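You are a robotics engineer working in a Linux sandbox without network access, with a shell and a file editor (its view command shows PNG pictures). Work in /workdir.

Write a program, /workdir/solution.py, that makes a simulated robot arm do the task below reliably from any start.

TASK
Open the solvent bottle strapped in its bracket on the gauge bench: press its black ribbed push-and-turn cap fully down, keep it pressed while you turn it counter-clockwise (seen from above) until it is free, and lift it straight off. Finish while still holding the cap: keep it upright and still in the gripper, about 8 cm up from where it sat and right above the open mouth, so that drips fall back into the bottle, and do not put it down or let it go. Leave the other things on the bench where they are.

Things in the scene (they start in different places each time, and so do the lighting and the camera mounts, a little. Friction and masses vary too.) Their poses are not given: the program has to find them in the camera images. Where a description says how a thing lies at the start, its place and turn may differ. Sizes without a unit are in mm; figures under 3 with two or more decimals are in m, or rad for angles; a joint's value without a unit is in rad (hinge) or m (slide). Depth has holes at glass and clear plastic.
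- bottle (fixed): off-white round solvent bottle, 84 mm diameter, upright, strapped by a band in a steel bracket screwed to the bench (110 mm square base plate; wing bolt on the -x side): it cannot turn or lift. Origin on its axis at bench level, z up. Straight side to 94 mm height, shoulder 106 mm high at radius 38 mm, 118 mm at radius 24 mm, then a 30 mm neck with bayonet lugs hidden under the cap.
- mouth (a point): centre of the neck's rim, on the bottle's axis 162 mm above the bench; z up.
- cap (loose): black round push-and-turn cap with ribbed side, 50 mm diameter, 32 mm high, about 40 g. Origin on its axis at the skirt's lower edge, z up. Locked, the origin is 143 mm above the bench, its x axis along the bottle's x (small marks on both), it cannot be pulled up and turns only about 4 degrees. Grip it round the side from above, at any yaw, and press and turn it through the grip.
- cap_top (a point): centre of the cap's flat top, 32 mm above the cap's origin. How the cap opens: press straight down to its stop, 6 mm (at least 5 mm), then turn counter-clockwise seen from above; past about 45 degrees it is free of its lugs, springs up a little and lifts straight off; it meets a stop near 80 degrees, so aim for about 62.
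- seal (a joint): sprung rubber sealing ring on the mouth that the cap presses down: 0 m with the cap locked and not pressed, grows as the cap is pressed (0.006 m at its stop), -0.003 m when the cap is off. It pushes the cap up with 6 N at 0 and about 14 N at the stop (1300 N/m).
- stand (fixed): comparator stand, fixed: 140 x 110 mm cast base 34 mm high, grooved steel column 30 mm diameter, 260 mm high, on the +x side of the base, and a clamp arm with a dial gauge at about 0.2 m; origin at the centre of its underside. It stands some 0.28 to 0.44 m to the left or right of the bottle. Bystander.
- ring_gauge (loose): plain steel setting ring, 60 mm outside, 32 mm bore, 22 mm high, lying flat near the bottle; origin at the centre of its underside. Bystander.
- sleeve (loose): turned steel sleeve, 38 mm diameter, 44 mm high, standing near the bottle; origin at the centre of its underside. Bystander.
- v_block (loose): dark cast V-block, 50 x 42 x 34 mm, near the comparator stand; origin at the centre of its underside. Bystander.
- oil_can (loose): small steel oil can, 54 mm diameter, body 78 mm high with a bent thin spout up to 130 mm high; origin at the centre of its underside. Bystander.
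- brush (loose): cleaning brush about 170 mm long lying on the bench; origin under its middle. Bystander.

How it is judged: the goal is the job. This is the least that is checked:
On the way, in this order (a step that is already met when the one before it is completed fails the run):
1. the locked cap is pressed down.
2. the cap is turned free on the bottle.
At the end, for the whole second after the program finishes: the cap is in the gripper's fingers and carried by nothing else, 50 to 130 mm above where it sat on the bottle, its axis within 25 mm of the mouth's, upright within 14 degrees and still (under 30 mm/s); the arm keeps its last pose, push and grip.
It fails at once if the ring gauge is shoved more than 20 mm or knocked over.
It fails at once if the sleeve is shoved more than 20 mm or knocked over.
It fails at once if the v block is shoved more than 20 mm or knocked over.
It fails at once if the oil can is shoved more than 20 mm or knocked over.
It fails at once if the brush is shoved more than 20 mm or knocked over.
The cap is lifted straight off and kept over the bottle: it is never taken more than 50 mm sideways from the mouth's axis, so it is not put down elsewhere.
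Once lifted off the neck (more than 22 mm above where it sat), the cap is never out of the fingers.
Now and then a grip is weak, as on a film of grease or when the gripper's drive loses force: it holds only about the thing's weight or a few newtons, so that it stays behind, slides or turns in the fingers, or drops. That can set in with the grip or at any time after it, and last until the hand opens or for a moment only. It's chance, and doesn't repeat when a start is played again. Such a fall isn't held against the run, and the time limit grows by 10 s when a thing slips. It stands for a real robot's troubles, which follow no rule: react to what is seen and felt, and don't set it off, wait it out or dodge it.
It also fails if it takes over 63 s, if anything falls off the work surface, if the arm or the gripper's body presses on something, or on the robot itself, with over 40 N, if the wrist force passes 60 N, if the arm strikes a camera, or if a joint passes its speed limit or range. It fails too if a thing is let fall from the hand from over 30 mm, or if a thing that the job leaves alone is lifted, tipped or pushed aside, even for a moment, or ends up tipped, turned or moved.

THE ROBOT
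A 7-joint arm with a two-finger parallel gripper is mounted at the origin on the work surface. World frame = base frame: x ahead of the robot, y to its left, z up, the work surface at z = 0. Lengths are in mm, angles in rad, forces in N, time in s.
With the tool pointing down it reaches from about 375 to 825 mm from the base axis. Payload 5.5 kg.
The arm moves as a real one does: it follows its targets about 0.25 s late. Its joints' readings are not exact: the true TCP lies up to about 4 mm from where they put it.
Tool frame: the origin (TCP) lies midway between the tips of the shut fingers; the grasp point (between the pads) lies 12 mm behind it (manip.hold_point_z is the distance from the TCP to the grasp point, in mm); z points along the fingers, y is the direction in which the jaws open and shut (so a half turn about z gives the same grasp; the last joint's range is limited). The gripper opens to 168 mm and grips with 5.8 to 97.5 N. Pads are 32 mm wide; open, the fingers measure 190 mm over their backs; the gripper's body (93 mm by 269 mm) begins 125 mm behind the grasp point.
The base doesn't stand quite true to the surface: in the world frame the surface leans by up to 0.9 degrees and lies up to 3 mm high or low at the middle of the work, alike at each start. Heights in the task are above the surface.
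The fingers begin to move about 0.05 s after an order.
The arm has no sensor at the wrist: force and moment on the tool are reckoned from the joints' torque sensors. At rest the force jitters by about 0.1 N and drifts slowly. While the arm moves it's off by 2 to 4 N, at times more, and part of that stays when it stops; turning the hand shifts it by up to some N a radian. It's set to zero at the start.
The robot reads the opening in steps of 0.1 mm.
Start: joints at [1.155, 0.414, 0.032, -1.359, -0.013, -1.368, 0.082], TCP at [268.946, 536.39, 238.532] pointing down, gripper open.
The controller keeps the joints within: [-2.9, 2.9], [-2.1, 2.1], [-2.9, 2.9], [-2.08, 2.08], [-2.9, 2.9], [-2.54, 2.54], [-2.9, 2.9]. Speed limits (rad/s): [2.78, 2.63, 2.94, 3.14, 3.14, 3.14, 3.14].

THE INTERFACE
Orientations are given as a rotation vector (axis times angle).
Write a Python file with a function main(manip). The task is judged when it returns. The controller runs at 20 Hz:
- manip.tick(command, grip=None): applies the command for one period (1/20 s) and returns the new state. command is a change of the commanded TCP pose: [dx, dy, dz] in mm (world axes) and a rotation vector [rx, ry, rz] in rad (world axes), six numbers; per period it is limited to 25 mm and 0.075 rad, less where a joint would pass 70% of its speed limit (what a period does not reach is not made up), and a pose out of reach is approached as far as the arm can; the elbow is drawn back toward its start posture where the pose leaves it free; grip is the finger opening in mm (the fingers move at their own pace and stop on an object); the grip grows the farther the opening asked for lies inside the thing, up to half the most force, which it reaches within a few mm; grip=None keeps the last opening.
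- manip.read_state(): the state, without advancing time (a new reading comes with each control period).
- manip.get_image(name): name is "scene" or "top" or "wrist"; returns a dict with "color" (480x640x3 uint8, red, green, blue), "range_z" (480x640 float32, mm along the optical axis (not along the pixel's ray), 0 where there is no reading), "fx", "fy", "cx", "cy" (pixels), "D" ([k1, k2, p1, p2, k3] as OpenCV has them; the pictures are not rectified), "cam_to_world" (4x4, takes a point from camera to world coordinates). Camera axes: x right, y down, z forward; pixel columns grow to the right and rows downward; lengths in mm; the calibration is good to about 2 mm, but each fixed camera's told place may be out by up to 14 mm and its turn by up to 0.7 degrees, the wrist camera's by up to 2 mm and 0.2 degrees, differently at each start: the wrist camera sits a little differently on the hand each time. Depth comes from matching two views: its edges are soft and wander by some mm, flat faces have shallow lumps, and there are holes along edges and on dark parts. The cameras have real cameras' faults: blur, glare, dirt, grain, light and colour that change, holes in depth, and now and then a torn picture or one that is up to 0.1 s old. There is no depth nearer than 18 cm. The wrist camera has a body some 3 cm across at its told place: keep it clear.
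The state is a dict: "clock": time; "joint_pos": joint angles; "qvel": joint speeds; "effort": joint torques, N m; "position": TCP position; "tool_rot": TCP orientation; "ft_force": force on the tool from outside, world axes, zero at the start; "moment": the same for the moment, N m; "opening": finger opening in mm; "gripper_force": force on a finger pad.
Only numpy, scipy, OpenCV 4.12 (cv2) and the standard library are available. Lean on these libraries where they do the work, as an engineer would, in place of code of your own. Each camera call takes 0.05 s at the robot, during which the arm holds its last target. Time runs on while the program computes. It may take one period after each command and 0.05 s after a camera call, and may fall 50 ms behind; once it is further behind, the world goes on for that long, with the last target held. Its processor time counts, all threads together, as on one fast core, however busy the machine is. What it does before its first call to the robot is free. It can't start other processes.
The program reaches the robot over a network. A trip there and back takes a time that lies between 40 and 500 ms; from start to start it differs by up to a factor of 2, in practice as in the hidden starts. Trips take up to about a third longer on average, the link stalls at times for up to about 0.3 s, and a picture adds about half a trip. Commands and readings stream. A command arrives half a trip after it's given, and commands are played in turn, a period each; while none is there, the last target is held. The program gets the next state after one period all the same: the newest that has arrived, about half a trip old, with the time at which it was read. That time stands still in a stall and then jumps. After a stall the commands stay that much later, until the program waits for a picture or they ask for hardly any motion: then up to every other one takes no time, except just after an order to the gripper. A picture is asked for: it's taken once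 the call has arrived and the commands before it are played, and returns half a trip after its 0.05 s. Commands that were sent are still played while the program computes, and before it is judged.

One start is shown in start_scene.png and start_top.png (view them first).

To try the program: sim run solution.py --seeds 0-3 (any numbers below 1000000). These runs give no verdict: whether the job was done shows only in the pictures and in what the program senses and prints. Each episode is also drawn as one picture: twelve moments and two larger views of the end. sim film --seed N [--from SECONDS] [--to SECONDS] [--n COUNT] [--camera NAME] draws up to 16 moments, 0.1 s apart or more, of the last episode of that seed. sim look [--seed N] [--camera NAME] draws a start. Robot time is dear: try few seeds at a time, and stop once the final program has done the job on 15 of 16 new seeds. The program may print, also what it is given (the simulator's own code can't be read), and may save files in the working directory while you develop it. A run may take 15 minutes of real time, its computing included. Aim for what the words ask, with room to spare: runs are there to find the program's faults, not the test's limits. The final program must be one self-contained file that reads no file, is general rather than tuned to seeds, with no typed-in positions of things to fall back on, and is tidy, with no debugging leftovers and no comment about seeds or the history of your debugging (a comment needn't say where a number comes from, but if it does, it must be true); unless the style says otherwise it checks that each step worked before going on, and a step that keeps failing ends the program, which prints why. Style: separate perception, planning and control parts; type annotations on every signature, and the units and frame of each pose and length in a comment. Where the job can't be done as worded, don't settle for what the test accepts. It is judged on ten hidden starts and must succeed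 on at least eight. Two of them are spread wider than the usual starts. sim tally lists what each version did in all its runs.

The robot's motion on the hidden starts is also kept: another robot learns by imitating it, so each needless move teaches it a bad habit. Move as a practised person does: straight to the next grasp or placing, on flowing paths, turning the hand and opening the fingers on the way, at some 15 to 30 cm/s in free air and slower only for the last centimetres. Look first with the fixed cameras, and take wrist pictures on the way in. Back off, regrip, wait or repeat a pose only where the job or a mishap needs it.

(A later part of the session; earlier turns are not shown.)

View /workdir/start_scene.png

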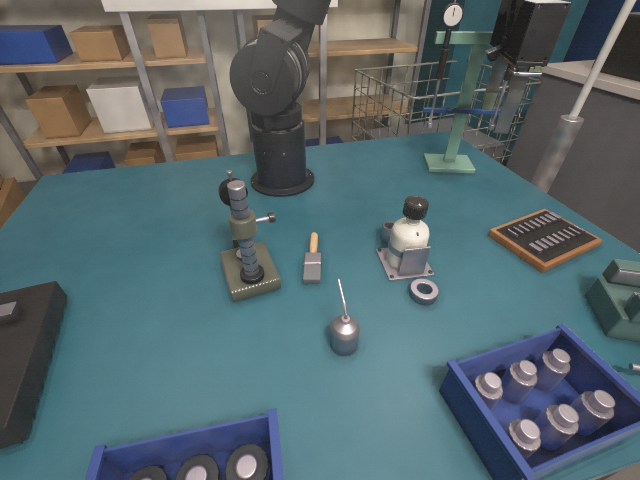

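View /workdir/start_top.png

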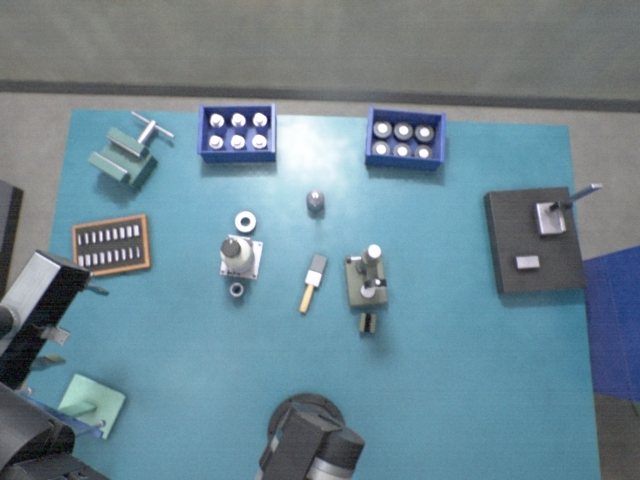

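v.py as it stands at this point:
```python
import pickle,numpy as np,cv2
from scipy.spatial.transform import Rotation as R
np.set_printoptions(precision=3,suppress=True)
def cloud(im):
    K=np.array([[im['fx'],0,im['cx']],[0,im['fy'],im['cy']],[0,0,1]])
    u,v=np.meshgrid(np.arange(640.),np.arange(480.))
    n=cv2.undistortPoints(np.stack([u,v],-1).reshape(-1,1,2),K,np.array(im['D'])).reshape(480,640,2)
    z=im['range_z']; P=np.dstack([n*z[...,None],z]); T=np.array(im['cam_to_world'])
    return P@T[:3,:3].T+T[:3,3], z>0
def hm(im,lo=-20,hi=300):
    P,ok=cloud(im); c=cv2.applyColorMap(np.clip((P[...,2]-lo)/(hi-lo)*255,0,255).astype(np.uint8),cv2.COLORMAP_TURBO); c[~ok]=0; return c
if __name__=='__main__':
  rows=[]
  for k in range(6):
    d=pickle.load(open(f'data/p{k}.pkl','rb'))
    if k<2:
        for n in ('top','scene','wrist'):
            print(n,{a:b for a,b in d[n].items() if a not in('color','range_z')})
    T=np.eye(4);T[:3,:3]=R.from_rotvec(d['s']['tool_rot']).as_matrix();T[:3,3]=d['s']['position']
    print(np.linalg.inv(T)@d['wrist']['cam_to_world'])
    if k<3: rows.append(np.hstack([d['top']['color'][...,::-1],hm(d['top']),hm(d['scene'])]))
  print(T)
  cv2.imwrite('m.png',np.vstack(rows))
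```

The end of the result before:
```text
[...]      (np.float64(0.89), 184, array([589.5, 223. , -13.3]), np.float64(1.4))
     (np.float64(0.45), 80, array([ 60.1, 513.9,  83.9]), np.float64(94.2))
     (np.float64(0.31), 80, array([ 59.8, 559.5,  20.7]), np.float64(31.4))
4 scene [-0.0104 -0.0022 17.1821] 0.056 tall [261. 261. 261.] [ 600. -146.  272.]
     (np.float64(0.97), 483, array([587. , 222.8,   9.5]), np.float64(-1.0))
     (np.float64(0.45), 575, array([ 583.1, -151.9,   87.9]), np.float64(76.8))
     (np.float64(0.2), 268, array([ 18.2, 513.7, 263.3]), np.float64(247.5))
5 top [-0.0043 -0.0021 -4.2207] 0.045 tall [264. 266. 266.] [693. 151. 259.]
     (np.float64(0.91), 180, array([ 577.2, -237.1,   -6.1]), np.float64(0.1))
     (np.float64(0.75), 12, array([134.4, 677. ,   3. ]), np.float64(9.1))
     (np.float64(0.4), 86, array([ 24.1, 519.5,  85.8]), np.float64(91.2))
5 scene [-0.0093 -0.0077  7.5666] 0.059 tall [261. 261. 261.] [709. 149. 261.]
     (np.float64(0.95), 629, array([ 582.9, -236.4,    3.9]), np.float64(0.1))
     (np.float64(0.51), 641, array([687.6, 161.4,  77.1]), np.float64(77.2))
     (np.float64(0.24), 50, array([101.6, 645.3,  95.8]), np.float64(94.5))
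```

```bash
cd /workdir; (sed '/^if __name__/,$d' perc.py; cat <<'E'
import pickle,os
from scipy.spatial.transform import Rotation as R
def main(m):
    log=[];ims=[]
    s=m.read_state(); cp=s['position'].copy(); cr=R.from_rotvec(s['tool_rot'])
    sc=m.get_image('scene'); c,o,h=cands(cloud(sc)); o=o[0][2]
    def tick(p,r,g=None,tag=''):
        nonlocal cp,cr
        s=m.tick(np.r_[p-cp,(r*cr.inv()).as_rotvec()],g); cp=p.copy();cr=r
        log.append((tag,cp.copy(),cr.as_rotvec(),s)); return s
    def go(p,r,T,g=None,tag='',lin=False):
        p0,r0=cp.copy(),cr; w=(r*r0.inv()).as_rotvec(); n=int(T*20)
        for i in range(1,n+1):
            t=i/n; u=t if lin else t*t*(3-2*t); s=tick(p0+(p-p0)*u,R.from_rotvec(w*u)*r0,g,tag)
        return s
    def pic(): ims.append((m.get_image('wrist'),m.read_state()))
    def down(y): return R.from_euler('z',y)*R.from_euler('x',np.pi)
    yaw=np.arctan2(o[1],o[0])
    go(cp+[30,-30,90],cr,.8,90,'up')
    go(np.r_[o[:2],328],down(yaw),3,None,'over')
    go(o+[0,0,235],cr,.8,None,'hov'); pic(); go(cp,cr,.6,None,'hov'); pic()
    P=cloud(ims[-1][0]); Q=P[(np.hypot(*(P[:,:2]-o[:2]).T)<60)&(P[:,2]>o[2]+80)&(P[:,2]<o[2]+200)]; Q=Q[::max(1,len(Q)//800)]
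    f=least_squares(lambda o:pdist(Q,o),o,loss='soft_l1',f_scale=1.5); print(o,f.x,(f.fun<3).mean()); o=f.x
    go(o+[0,0,151],cr,1,None,'desc'); go(cp,cr,.6,None,'desc'); pic()
    go(cp,cr,1.8,35,'grip'); pic()
    f0=log[-1][3]['ft_force'].copy()
    for i in range(100):
        s=tick(cp+[0,0,-.15],cr,None,'press')
        if s['ft_force'][2]-f0[2]>20: break
    go(cp,cr,1,None,'held')
    go(cp,down(yaw+np.radians(64)),2,None,'turn'); go(cp,cr,.8,None,'turned'); pic()
    go(cp+[0,0,16],cr,2,None,'rise',True); 
    go(o+[0,0,231],cr,1.2,None,'lift'); go(cp,cr,.8,None,'end'); pic()
    pickle.dump((log,ims,o,sc),open(f'data/e_{int(o[0])}_{int(o[1])}.pkl','wb'))
E
) > exp1.py; sim run exp1.py --seeds 0-1; ls data
```

```text
seed 0: ran (23.09 s, 0.07 s of it while the program computed)
  peaks (forces smoothed over 0.04 s; joint_speed as a share of its limit): {'wrist_N': 59.23, 'joint_speed': 0.25}
  printed:
    [558.6 251.6  14.9] [560.06387074 259.36750145   0.62334951] 0.9869331283627979
seed 1: ran (23.82 s)
  peaks (forces smoothed over 0.04 s; joint_speed as a share of its limit): {'wrist_N': 47.65, 'joint_speed': 0.26}
  printed:
    [ 425.4 -181.2   -6.2] [ 424.35790538 -175.26149169    2.83126984] 0.9545983701979045
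seed 0 drawn, picture: /workdir/pics/film_8_0.png
seed 1 drawn, picture: /workdir/pics/film_8_1.png
2 run
e_424_-175.pkl
e_560_259.pkl
p0.pkl
p1.pkl
p2.pkl
p3.pkl
p4.pkl
p5.pkl
```

View /workdir/pics/film_8_0.png

```bash
cd /workdir; cat > pl.py <<'E'
import pickle,sys,numpy as np,cv2
from v import *
np.set_printoptions(precision=2,suppress=True,linewidth=200)
rows=[]
for f in sys.argv[1:]:
    log,ims,o,sc=pickle.load(open(f,'rb')); print(f)
    for i,(tag,p,r,s) in enumerate(log):
        if tag in('up','over','hov') and i%8: continue
        if i%2: continue
        yaw=lambda r:np.degrees(np.arctan2(*R.from_rotvec(r).as_matrix()[1::-1,0]))
        print(f"{tag:6s} {s['clock']:.2f}",p-o,s['position']-o,f"{yaw(r):.1f} {yaw(s['tool_rot']):.1f}",s['ft_force'],s['moment'],f"{s['opening']:.1f} {s['gripper_force']:.1f}")
    rows+=[np.hstack([ims[k][0]['color'][...,::-1] for k in(1,3,5)]),np.hstack([hm(ims[k][0],0,270) for k in(1,3,5)])]
cv2.imwrite('m.png',np.vstack(rows))
E
python3 pl.py data/e_560_259.pkl data/e_424_-175.pkl > o.txt; head -150 o.txt
```

View /workdir/m.png

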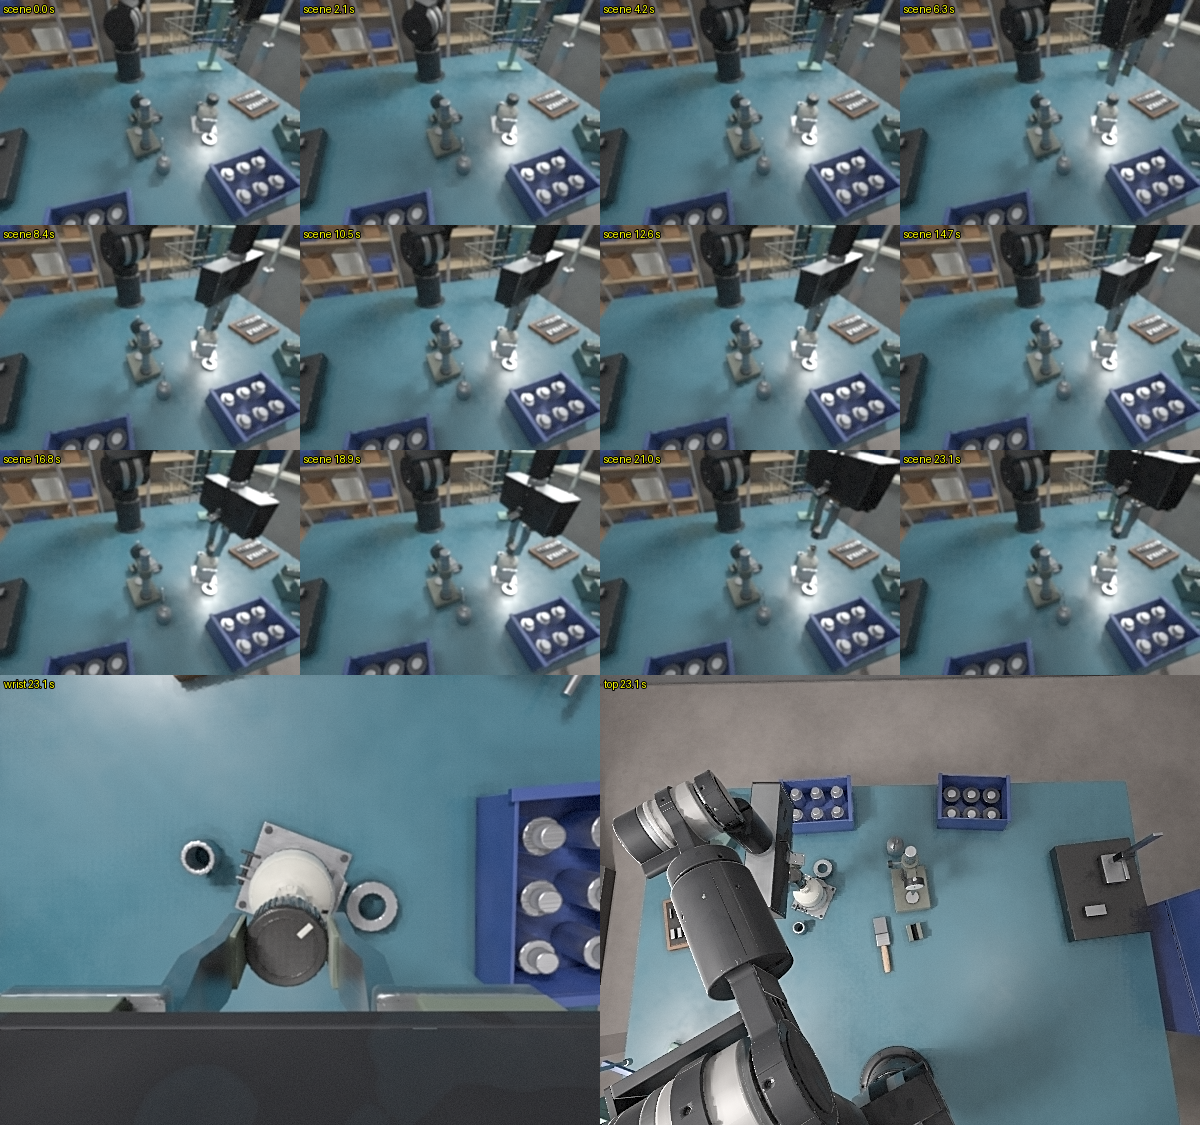

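```text
data/e_560_259.pkl
up     0.34 [-290.95  276.44  238.39] [-291.29  276.78  237.38] 63.4 63.4 [-0.09 -0.11  0.07] [-0.03  0.01  0.01] 167.7 0.0
up     0.72 [-273.49  258.98  290.78] [-291.    277.08  239.  ] 63.4 63.4 [-0.55  1.18 -2.58] [ 0.12  0.   -0.02] 133.3 0.0
over   1.15 [-261.08  246.57  327.38] [-273.92  260.81  286.3 ] 63.3 63.3 [-0.4   0.13 -2.03] [-0.03  0.03  0.01] 90.0 0.0
over   1.53 [-245.51  231.32  327.38] [-261.96  248.57  323.72] 61.0 63.2 [-1.54  0.87 -0.76] [0.09 0.21 0.02] 90.0 0.0
over   1.92 [-210.53  197.06  327.38] [-249.08  237.44  329.01] 55.7 61.8 [-0.39  1.77 -0.42] [ 0.25  0.07 -0.02] 90.0 0.0
over   2.35 [-163.55  151.03  327.38] [-214.46  200.61  328.13] 48.7 56.4 [-0.2   0.28 -1.53] [-0.01 -0.03 -0.01] 90.0 0.0
over   2.75 [-111.95  100.48  327.38] [-168.63  156.55  328.38] 40.9 49.5 [ 0.54  0.68 -0.17] [ 0.07 -0.09 -0.02] 90.0 0.0
over   3.14 [-63.13  52.64 327.38] [-117.99  108.53  328.15] 33.5 42.0 [ 0.99 -1.22 -0.41] [-0.25 -0.15 -0.  ] 90.0 0.0
over   3.53 [-24.46  14.76 327.38] [-69.97  61.1  327.87] 27.7 34.7 [ 2.52  0.15 -1.27] [-0.03 -0.4  -0.11] 90.0 0.0
over   3.94 [ -3.35  -5.92 327.38] [-29.05  19.46 327.98] 24.5 28.4 [ 2.98 -1.21 -1.04] [-0.25 -0.51 -0.12] 90.0 0.0
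hov    4.33 [ -1.46  -7.77 309.26] [ -7.12  -1.42 327.67] 24.2 25.0 [ 2.55 -1.53 -1.29] [-0.31 -0.44 -0.1 ] 90.0 0.0
hov    4.74 [ -1.46  -7.77 256.48] [ -1.6   -6.71 313.48] 24.2 24.3 [ 4.69 -3.17  0.65] [-0.51 -0.81 -0.2 ] 90.0 0.0
hov    5.48 [ -1.46  -7.77 249.28] [ -1.03  -7.45 251.37] 24.2 24.2 [ 4.59 -2.89  0.76] [-0.47 -0.78 -0.2 ] 90.0 0.0
desc   6.20 [ -1.45  -7.71 248.56] [ -1.43  -7.59 248.65] 24.2 24.2 [ 5.48 -2.52  0.12] [-0.43 -0.95 -0.24] 90.0 0.0
desc   6.30 [ -1.37  -7.3  243.31] [ -1.31  -7.56 249.37] 24.2 24.2 [ 4.94 -2.38 -0.57] [-0.43 -0.87 -0.22] 90.0 0.0
desc   6.39 [ -1.24  -6.55 233.92] [ -1.25  -7.57 249.71] 24.2 24.2 [ 5.33 -2.55 -0.38] [-0.44 -0.92 -0.24] 90.0 0.0
desc   6.51 [ -1.05  -5.58 221.59] [ -1.12  -7.48 249.41] 24.2 24.2 [ 4.61 -2.66  0.25] [-0.44 -0.82 -0.22] 90.0 0.0
desc   6.58 [ -0.84  -4.46 207.48] [ -0.91  -7.22 248.2 ] 24.2 24.2 [ 4.56 -2.14  0.73] [-0.36 -0.77 -0.2 ] 90.0 0.0
desc   6.70 [ -0.62  -3.3  192.79] [ -0.59  -6.58 243.83] 24.2 24.2 [ 5.3 -2.   1. ] [-0.32 -0.88 -0.24] 90.0 0.0
desc   6.81 [ -0.41  -2.19 178.69] [ -0.21  -5.97 235.68] 24.2 24.2 [ 4.11 -2.68  1.67] [-0.39 -0.67 -0.18] 90.0 0.0
desc   6.91 [ -0.23  -1.21 166.36] [  0.    -5.67 223.53] 24.2 24.2 [ 4.17 -2.37  2.14] [-0.35 -0.73 -0.2 ] 90.0 0.0
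desc   7.00 [ -0.09  -0.47 156.97] [  0.13  -5.51 210.36] 24.2 24.1 [ 4.33 -2.69  0.37] [-0.48 -0.74 -0.19] 90.0 0.0
desc   7.10 [ -0.01  -0.06 151.71] [  0.41  -5.25 195.84] 24.2 24.1 [ 4.37 -2.27  1.11] [-0.34 -0.72 -0.19] 90.0 0.0
desc   7.19 [  0.   0. 151.] [  0.5   -4.36 183.41] 24.2 24.1 [ 5.04 -2.16 -0.12] [-0.37 -0.85 -0.22] 90.0 0.0
desc   7.29 [  0.   0. 151.] [  0.28  -2.76 171.53] 24.2 24.1 [ 3.91 -3.9   0.03] [-0.67 -0.68 -0.16] 90.0 0.0
desc   7.40 [  0.   0. 151.] [ -0.07  -1.2  161.68] 24.2 24.2 [ 4.97 -3.26  0.38] [-0.52 -0.86 -0.21] 90.0 0.0
desc   7.51 [  0.   0. 151.] [ -0.21  -0.23 156.  ] 24.2 24.2 [ 5.22 -1.75  0.55] [-0.26 -0.91 -0.24] 90.0 0.0
desc   7.60 [  0.   0. 151.] [  0.02   0.35 153.98] 24.2 24.3 [ 5.59 -2.43  0.38] [-0.38 -0.96 -0.25] 90.0 0.0
desc   7.67 [  0.   0. 151.] [  0.08   0.9  153.26] 24.2 24.3 [ 5.11 -2.24  0.63] [-0.35 -0.87 -0.23] 90.0 0.0
grip   8.12 [  0.   0. 151.] [ -0.23   1.13 151.45] 24.2 24.3 [ 5.26 -1.99  0.65] [-0.32 -0.91 -0.24] 90.0 0.0
grip   8.22 [  0.   0. 151.] [ -0.03   0.6  151.34] 24.2 24.3 [ 4.74 -2.32  0.75] [-0.35 -0.81 -0.21] 90.0 0.0
grip   8.33 [  0.   0. 151.] [  0.09   0.28 151.27] 24.2 24.3 [ 4.43 -2.85  1.24] [-0.39 -0.73 -0.19] 86.5 0.0
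grip   8.43 [  0.   0. 151.] [  0.1    0.2  151.21] 24.2 24.2 [ 4.19 -2.71  1.13] [-0.4  -0.72 -0.19] 68.0 0.0
grip   8.53 [  0.   0. 151.] [  0.28  -0.23 151.16] 24.2 24.3 [ 3.22 -2.44  2.52] [-0.17 -0.22 -0.2 ] 49.5 48.8
grip   8.62 [  0.   0. 151.] [  0.29  -0.22 151.1 ] 24.2 24.2 [ 2.63 -5.65  6.44] [-1.24 -0.29 -0.19] 49.5 48.8
grip   8.72 [  0.   0. 151.] [  0.27  -0.23 150.95] 24.2 24.2 [ 3.69 -4.66  6.68] [-0.99 -0.57 -0.19] 49.5 48.8
grip   8.83 [  0.   0. 151.] [  0.26  -0.23 150.78] 24.2 24.2 [ 3.87 -4.43  6.88] [-0.94 -0.63 -0.2 ] 49.5 48.8
grip   8.92 [  0.   0. 151.] [  0.25  -0.24 150.66] 24.2 24.2 [ 4.24 -4.25  7.12] [-0.89 -0.73 -0.19] 49.5 48.8
grip   9.03 [  0.   0. 151.] [  0.24  -0.24 150.51] 24.2 24.2 [ 4.31 -4.49  7.27] [-0.92 -0.77 -0.16] 49.5 48.8
grip   9.13 [  0.   0. 151.] [  0.23  -0.25 150.36] 24.2 24.2 [ 4.59 -4.2   7.47] [-0.86 -0.86 -0.16] 49.5 48.8
grip   9.23 [  0.   0. 151.] [  0.22  -0.25 150.23] 24.2 24.2 [ 4.95 -4.1   7.83] [-0.79 -0.96 -0.16] 49.5 48.8
grip   9.33 [  0.   0. 151.] [  0.22  -0.24 150.05] 24.2 24.2 [ 4.72 -4.1   8.3 ] [-0.82 -0.86 -0.17] 49.5 48.8
grip   9.42 [  0.   0. 151.] [  0.22  -0.25 149.93] 24.2 24.2 [ 4.85 -4.25  8.01] [-0.85 -0.88 -0.18] 49.5 48.8
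grip   9.51 [  0.   0. 151.] [  0.21  -0.25 149.81] 24.2 24.2 [ 5.19 -4.21  7.95] [-0.85 -0.94 -0.18] 49.5 48.8
grip   9.63 [  0.   0. 151.] [  0.21  -0.25 149.64] 24.2 24.2 [ 5.01 -4.23  8.3 ] [-0.84 -0.93 -0.16] 49.5 48.8
grip   9.72 [  0.   0. 151.] [  0.21  -0.25 149.66] 24.2 24.2 [ 5.   -4.69  7.52] [-0.91 -0.94 -0.17] 49.5 48.8
grip   9.83 [  0.   0. 151.] [  0.2   -0.25 149.7 ] 24.2 24.2 [ 5.19 -4.8   7.3 ] [-0.9  -0.99 -0.17] 49.5 48.8
press  10.30 [  0.     0.   150.85] [  0.2   -0.24 149.7 ] 24.2 24.2 [ 5.23 -4.95  7.42] [-0.93 -0.99 -0.17] 49.5 48.8
press  10.39 [  0.     0.   150.55] [  0.2   -0.24 149.69] 24.2 24.2 [ 5.21 -4.77  7.19] [-0.92 -0.98 -0.17] 49.5 48.8
press  10.50 [  0.     0.   150.25] [  0.2   -0.24 149.7 ] 24.2 24.2 [ 5.2  -4.71  7.42] [-0.91 -0.97 -0.16] 49.5 48.8
press  10.58 [  0.     0.   149.95] [  0.2   -0.24 149.67] 24.2 24.2 [ 5.06 -4.77  7.9 ] [-0.9  -0.93 -0.17] 49.5 48.8
press  10.68 [  0.     0.   149.65] [  0.21  -0.24 149.6 ] 24.2 24.2 [ 4.93 -4.87  8.7 ] [-0.94 -0.9  -0.18] 49.5 48.8
press  10.78 [  0.     0.   149.35] [  0.2   -0.24 149.41] 24.2 24.2 [ 4.7  -4.77  9.31] [-0.88 -0.85 -0.16] 49.5 48.8
press  10.88 [  0.     0.   149.05] [  0.21  -0.24 149.19] 24.2 24.2 [ 4.55 -4.36  9.99] [-0.83 -0.83 -0.16] 49.5 48.8
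press  10.99 [  0.     0.   148.75] [  0.2   -0.24 148.95] 24.2 24.2 [ 4.74 -4.19  9.31] [-0.84 -0.85 -0.18] 49.5 48.8
press  11.09 [  0.     0.   148.45] [  0.2   -0.24 148.72] 24.2 24.2 [ 4.43 -4.39  9.54] [-0.89 -0.76 -0.17] 49.5 48.8
press  11.20 [  0.     0.   148.15] [  0.2   -0.24 148.47] 24.2 24.2 [ 4.11 -4.54  9.35] [-0.92 -0.69 -0.16] 49.5 48.8
press  11.28 [  0.     0.   147.85] [  0.21  -0.24 148.28] 24.2 24.2 [ 3.65 -4.76  9.51] [-0.95 -0.61 -0.13] 49.5 48.8
press  11.40 [  0.     0.   147.55] [  0.21  -0.23 148.02] 24.2 24.2 [ 3.31 -4.58 10.12] [-0.92 -0.55 -0.13] 49.5 48.8
press  11.47 [  0.     0.   147.25] [  0.21  -0.24 147.87] 24.2 24.2 [ 3.28 -4.54  9.76] [-0.94 -0.55 -0.14] 49.5 48.8
press  11.59 [  0.     0.   146.95] [  0.21  -0.24 147.59] 24.2 24.2 [ 3.56 -4.16 10.6 ] [-0.86 -0.56 -0.16] 49.5 48.8
press  11.69 [  0.     0.   146.65] [  0.21  -0.23 147.37] 24.2 24.2 [ 3.4  -4.42 10.88] [-0.9  -0.55 -0.16] 49.5 48.8
press  11.79 [  0.     0.   146.35] [  0.21  -0.23 147.16] 24.2 24.2 [ 3.92 -4.43 10.81] [-0.91 -0.57 -0.17] 49.5 48.8
press  11.89 [  0.     0.   146.05] [  0.22  -0.23 146.95] 24.2 24.2 [ 4.26 -4.66 11.11] [-0.94 -0.6  -0.19] 49.5 48.8
press  11.98 [  0.     0.   145.75] [  0.21  -0.23 146.75] 24.2 24.2 [ 4.14 -4.63 11.42] [-0.96 -0.59 -0.2 ] 49.5 48.8
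press  12.10 [  0.     0.   145.45] [  0.22  -0.23 146.51] 24.2 24.2 [ 3.78 -4.82 11.66] [-0.98 -0.54 -0.19] 49.5 48.8
press  12.19 [  0.     0.   145.15] [  0.22  -0.24 146.33] 24.2 24.2 [ 3.79 -4.67 11.72] [-0.99 -0.52 -0.2 ] 49.5 48.8
press  12.27 [  0.     0.   144.85] [  0.22  -0.23 146.18] 24.2 24.2 [ 3.03 -4.59 12.13] [-0.93 -0.39 -0.18] 49.5 48.8
press  12.40 [  0.     0.   144.55] [  0.22  -0.23 145.91] 24.2 24.2 [ 2.56 -4.32 12.97] [-0.91 -0.28 -0.16] 49.5 48.8
press  12.49 [  0.     0.   144.25] [  0.22  -0.23 145.73] 24.2 24.2 [ 3.2  -4.33 13.32] [-0.92 -0.36 -0.2 ] 49.5 48.8
press  12.59 [  0.     0.   143.95] [  0.22  -0.23 145.53] 24.2 24.2 [ 2.96 -4.12 13.45] [-0.89 -0.33 -0.2 ] 49.5 48.8
press  12.70 [  0.     0.   143.65] [  0.23  -0.23 145.33] 24.2 24.2 [ 2.96 -4.26 13.66] [-0.91 -0.28 -0.2 ] 49.5 48.8
press  12.78 [  0.     0.   143.35] [  0.23  -0.23 145.16] 24.2 24.2 [ 3.03 -4.04 14.14] [-0.87 -0.31 -0.22] 49.5 48.8
press  12.88 [  0.     0.   143.05] [  0.24  -0.23 145.01] 24.2 24.2 [ 2.43 -4.19 17.5 ] [-0.89 -0.12 -0.22] 49.5 48.8
press  13.00 [  0.     0.   142.75] [  0.26  -0.23 144.94] 24.2 24.2 [ 1.28 -4.65 21.66] [-0.98  0.2  -0.23] 49.5 48.8
press  13.10 [  0.     0.   142.45] [  0.27  -0.23 144.87] 24.2 24.2 [ 0.27 -4.65 25.56] [-1.    0.47 -0.23] 49.5 48.8
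held   13.19 [  0.    0.  142.3] [  0.28  -0.22 144.81] 24.2 24.2 [-0.71 -4.78 29.36] [-1.05  0.75 -0.22] 49.5 48.8
held   13.28 [  0.    0.  142.3] [  0.3   -0.23 144.75] 24.2 24.2 [-1.98 -5.46 32.79] [-1.16  1.02 -0.22] 49.5 48.8
held   13.38 [  0.    0.  142.3] [  0.31  -0.22 144.69] 24.2 24.2 [-3.1  -5.33 36.36] [-1.16  1.34 -0.21] 49.5 48.8
held   13.48 [  0.    0.  142.3] [  0.32  -0.22 144.63] 24.2 24.2 [-4.59 -5.15 39.96] [-1.17  1.65 -0.2 ] 49.5 48.8
held   13.59 [  0.    0.  142.3] [  0.33  -0.22 144.59] 24.2 24.2 [-5.05 -5.32 42.08] [-1.18  1.8  -0.19] 49.5 48.8
held   13.70 [  0.    0.  142.3] [  0.33  -0.22 144.57] 24.2 24.2 [-5.32 -5.5  43.39] [-1.22  1.89 -0.2 ] 49.5 48.8
held   13.78 [  0.    0.  142.3] [  0.34  -0.22 144.55] 24.2 24.2 [-5.49 -5.33 44.23] [-1.22  1.92 -0.2 ] 49.5 48.8
held   13.90 [  0.    0.  142.3] [  0.34  -0.22 144.54] 24.2 24.2 [-5.96 -5.43 45.24] [-1.2   2.03 -0.2 ] 49.5 48.8
held   14.00 [  0.    0.  142.3] [  0.35  -0.22 144.52] 24.2 24.2 [-6.18 -5.39 45.98] [-1.22  2.11 -0.19] 49.5 48.8
held   14.09 [  0.    0.  142.3] [  0.35  -0.22 144.52] 24.2 24.2 [-6.59 -5.55 46.52] [-1.24  2.2  -0.2 ] 49.5 48.8
turn   14.18 [  0.    0.  142.3] [  0.35  -0.22 144.51] 24.4 24.2 [-6.87 -5.46 47.28] [-1.25  2.26 -0.18] 49.5 48.8
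turn   14.29 [  0.    0.  142.3] [  0.36  -0.22 144.49] 25.3 24.2 [-7.18 -5.48 48.01] [-1.27  2.36 -0.19] 49.5 48.8
turn   14.39 [  0.    0.  142.3] [  0.36  -0.21 144.48] 27.0 24.2 [-7.52 -5.69 48.64] [-1.31  2.42 -0.19] 49.5 48.8
turn   14.48 [  0.    0.  142.3] [  0.36  -0.21 144.46] 29.4 24.3 [-7.81 -5.76 49.83] [-1.3   2.51 -0.19] 49.5 48.8
turn   14.57 [  0.    0.  142.3] [  0.37  -0.21 144.39] 32.5 24.4 [-9.1  -5.97 53.92] [-1.34  2.85 -0.26] 49.5 48.8
turn   14.68 [  0.    0.  142.3] [  0.39  -0.2  144.3 ] 36.1 25.3 [-11.41  -5.8   57.41] [-1.44  3.46 -0.58] 49.5 48.8
turn   14.79 [  0.    0.  142.3] [  0.52  -0.17 144.37] 40.1 26.9 [-6.81 -5.15 53.38] [-1.14  2.27 -0.59] 49.5 48.8
turn   14.86 [  0.    0.  142.3] [  0.63  -0.14 144.36] 44.5 28.3 [-6.98 -5.01 54.49] [-1.07  2.24 -0.55] 49.5 48.8
turn   14.99 [  0.    0.  142.3] [  0.93  -0.04 144.38] 49.1 31.9 [-6.27 -3.87 53.4 ] [-0.87  2.04 -0.25] 49.5 48.8
turn   15.07 [  0.    0.  142.3] [  1.09   0.03 144.38] 53.8 34.7 [-4.92 -4.19 52.76] [-0.96  1.73 -0.24] 49.5 48.8
turn   15.18 [  0.    0.  142.3] [  1.21   0.05 144.37] 58.6 38.7 [-5.56 -2.99 51.75] [-0.78  1.74 -0.4 ] 49.5 48.8
turn   15.29 [  0.    0.  142.3] [  1.29   0.03 144.37] 63.4 43.2 [-4.5  -3.63 50.86] [-0.95  1.59 -0.28] 49.5 48.8
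turn   15.40 [  0.    0.  142.3] [  1.37  -0.01 144.37] 68.0 48.0 [-6.44 -2.76 50.2 ] [-0.73  1.93 -0.29] 49.5 48.8
turn   15.50 [  0.    0.  142.3] [  1.45  -0.03 144.37] 72.4 52.5 [-6.92 -2.8  50.34] [-0.69  2.03 -0.34] 49.5 48.8
turn   15.59 [  0.    0.  142.3] [  1.54  -0.03 144.36] 76.4 56.7 [-6.21 -2.42 49.71] [-0.65  1.83 -0.4 ] 49.5 48.8
turn   15.68 [  0.    0.  142.3] [  1.64  -0.02 144.37] 80.0 60.9 [-6.37 -1.38 49.76] [-0.48  1.85 -0.42] 49.5 48.8
turn   15.80 [  0.    0.  142.3] [  1.75   0.02 144.37] 83.1 66.2 [-7.7  -1.7  48.14] [-0.57  1.98 -0.36] 49.5 48.8
turn   15.89 [  0.    0.  142.3] [  1.8    0.06 144.37] 85.5 70.1 [-7.92 -1.24 48.42] [-0.45  2.05 -0.37] 49.5 48.8
turn   16.00 [  0.    0.  142.3] [  1.8    0.11 144.36] 87.2 74.5 [-8.3  -1.99 48.82] [-0.58  2.11 -0.12] 49.5 48.8
turn   16.10 [  0.    0.  142.3] [  1.77   0.15 144.36] 88.1 78.1 [-9.04 -1.41 48.27] [-0.48  2.26 -0.32] 49.5 48.8
turned 16.18 [  0.    0.  142.3] [  1.74   0.18 144.36] 88.2 80.6 [-8.91 -1.71 48.01] [-0.51  2.2  -0.32] 49.5 48.8
turned 16.29 [  0.    0.  142.3] [  1.72   0.21 144.36] 88.2 83.6 [-10.32  -2.    48.28] [-0.57  2.46 -0.08] 49.5 48.8
turned 16.38 [  0.    0.  142.3] [  1.72   0.22 144.36] 88.2 85.5 [-10.99  -1.66  48.04] [-0.49  2.59 -0.2 ] 49.5 48.8
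turned 16.50 [  0.    0.  142.3] [  1.72   0.23 144.35] 88.2 86.9 [-9.72 -0.96 47.71] [-0.37  2.38 -0.29] 49.5 48.8
turned 16.60 [  0.    0.  142.3] [  1.76   0.15 144.36] 88.2 87.6 [-11.57   4.18  47.7 ] [ 1.04  2.8  -0.09] 49.5 48.8
turned 16.69 [  0.    0.  142.3] [  1.75   0.15 144.38] 88.2 87.9 [-10.7    4.96  46.41] [ 1.18  2.47 -0.17] 49.5 48.8
turned 16.80 [  0.    0.  142.3] [  1.74   0.14 144.43] 88.2 88.0 [-7.61  6.38 43.36] [ 1.6   1.69 -0.21] 49.5 48.8
turned 16.90 [  0.    0.  142.3] [  1.74   0.14 144.64] 88.2 88.1 [-4.68  5.8  31.47] [ 1.48  0.99 -0.21] 49.5 48.8
rise   17.36 [  0.    0.  142.7] [  1.78   0.1  144.65] 88.2 88.2 [-6.66  4.54 32.26] [ 1.22  1.46 -0.04] 49.5 48.8
rise   17.47 [  0.    0.  143.5] [  1.78   0.09 144.65] 88.2 88.2 [-6.71  3.97 32.5 ] [ 1.09  1.5  -0.03] 49.5 48.8
rise   17.53 [  0.    0.  144.3] [  1.79   0.1  144.65] 88.2 88.2 [-6.71  4.03 32.01] [ 1.08  1.49 -0.01] 49.5 48.8
rise   17.63 [  0.    0.  145.1] [  1.78   0.11 144.68] 88.2 88.2 [-7.18  3.55 30.02] [ 0.93  1.59 -0.02] 49.5 48.8
rise   17.77 [  0.    0.  145.9] [  1.8    0.12 144.77] 88.2 88.2 [-8.72  2.86 24.31] [ 0.74  1.92 -0.02] 49.5 48.8
rise   17.85 [  0.    0.  146.7] [  1.82   0.13 144.84] 88.2 88.2 [-9.56  2.47 20.35] [ 0.59  2.17 -0.04] 49.5 48.8
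rise   17.96 [  0.    0.  147.5] [  1.82   0.14 144.96] 88.2 88.2 [-8.45  1.83 14.14] [ 0.47  1.91 -0.02] 49.5 48.8
rise   18.05 [  0.    0.  148.3] [  1.81   0.14 145.23] 88.2 88.2 [-6.7   2.3  11.69] [ 0.57  1.51 -0.03] 49.5 48.8
rise   18.14 [  0.    0.  149.1] [  1.82   0.15 145.8 ] 88.2 88.2 [-6.48  2.41 10.73] [ 0.6   1.42 -0.04] 49.5 48.8
rise   18.27 [  0.    0.  149.9] [  1.82   0.14 146.72] 88.2 88.2 [-6.79  2.07  8.64] [ 0.5   1.41 -0.  ] 49.5 48.8
rise   18.32 [  0.    0.  150.7] [  1.82   0.15 147.15] 88.2 88.2 [-6.17  1.14  8.13] [0.36 1.3  0.03] 49.5 48.8
rise   18.38 [  0.    0.  151.5] [  1.82   0.15 147.52] 88.2 88.2 [-6.31  1.57  7.78] [0.42 1.3  0.03] 49.5 48.8
rise   18.55 [  0.    0.  152.3] [  1.83   0.15 148.8 ] 88.2 88.2 [-5.39  2.14  6.86] [0.54 1.14 0.  ] 49.5 48.8
rise   18.66 [  0.    0.  153.1] [  1.84   0.12 149.51] 88.2 88.2 [-5.52  2.54  5.04] [0.61 1.1  0.  ] 49.5 48.8
rise   18.77 [  0.    0.  153.9] [  1.83   0.13 150.1 ] 88.2 88.2 [-5.4   2.59  4.05] [ 0.6   0.98 -0.01] 49.5 48.7
rise   18.85 [  0.    0.  154.7] [  1.83   0.13 150.62] 88.2 88.2 [-4.88  2.17  3.42] [0.49 0.92 0.02] 49.5 48.8
rise   18.96 [  0.    0.  155.5] [  1.81   0.1  151.38] 88.2 88.2 [-2.36  1.55  2.52] [0.45 0.29 0.05] 49.5 48.8
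rise   19.07 [  0.    0.  156.3] [  1.55  -0.23 152.61] 88.2 88.2 [-2.26  0.78  1.45] [0.24 0.22 0.07] 49.5 48.7
rise   19.15 [  0.    0.  157.1] [  1.22  -0.49 153.35] 88.2 88.2 [-1.74  0.82  0.5 ] [0.17 0.13 0.02] 49.5 48.8
rise   19.25 [  0.    0.  157.9] [  0.66  -0.48 154.02] 88.2 88.2 [-2.43  0.72 -0.2 ] [0.07 0.26 0.  ] 49.5 48.7
lift   19.37 [  0.     0.   158.67] [ -0.12  -0.05 154.75] 88.2 88.2 [-4.68 -0.99 -3.26] [-0.31  0.62  0.09] 49.5 48.8
lift   19.43 [  0.     0.   161.42] [ -0.15  -0.05 155.24] 88.2 88.3 [-3.86 -0.86 -2.89] [-0.29  0.55  0.06] 49.5 48.7
lift   19.56 [  0.     0.   166.45] [ -0.01  -0.   156.39] 88.2 88.2 [-2.67 -0.26 -2.01] [-0.18  0.38 -0.  ] 49.5 48.7
lift   19.65 [  0.     0.   173.25] [  0.03   0.01 157.11] 88.2 88.2 [-3.25 -0.14 -1.49] [-0.17  0.49 -0.01] 49.5 48.7
lift   19.74 [  0.    0.  181.3] [  0.     0.01 157.81] 88.2 88.2 [-3.54 -0.62 -1.74] [-0.25  0.5   0.02] 49.5 48.7
lift   19.85 [  0.     0.   190.12] [ -0.25  -0.04 159.03] 88.2 88.2 [-3.93 -0.97 -2.54] [-0.3   0.54  0.05] 49.5 48.7
lift   19.94 [  0.     0.   199.18] [ -0.49  -0.08 160.91] 88.2 88.2 [-3.45 -0.37 -2.61] [-0.19  0.42  0.03] 49.5 48.7
lift   20.06 [  0.   0. 208.] [ -0.45   0.09 166.53] 88.2 88.2 [-3.5   0.81 -2.87] [0.12 0.51 0.01] 49.5 48.7
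lift   20.17 [  0.     0.   216.05] [ -0.19   0.23 174.83] 88.2 88.3 [-4.29 -0.26 -2.03] [-0.04  0.65  0.06] 49.5 48.7
lift   20.27 [  0.     0.   222.85] [  0.21   0.43 183.58] 88.2 88.2 [-4.14 -0.21 -2.69] [-0.07  0.61  0.07] 49.5 48.7
lift   20.35 [  0.     0.   227.88] [  0.4    0.37 190.97] 88.2 88.2 [-4.81 -0.74 -2.38] [-0.16  0.72  0.11] 49.5 48.7
lift   20.45 [  0.     0.   230.63] [  0.49   0.21 199.65] 88.2 88.2 [-4.11  0.63 -2.96] [0.05 0.57 0.03] 49.5 48.7
end    20.57 [  0.   0. 231.] [  0.54  -0.04 209.3 ] 88.2 88.2 [-4.43  0.76 -2.05] [0.1  0.68 0.02] 49.5 48.7
end    20.64 [  0.   0. 231.] [  0.57  -0.19 214.97] 88.2 88.2 [-3.31 -0.33 -2.99] [-0.05  0.45  0.05] 49.5 48.7
end    20.76 [  0.   0. 231.] [  0.6   -0.36 222.4 ] 88.2 88.2 [-4.9   0.18 -0.89] [0.02 0.82 0.06] 49.5 48.7
```

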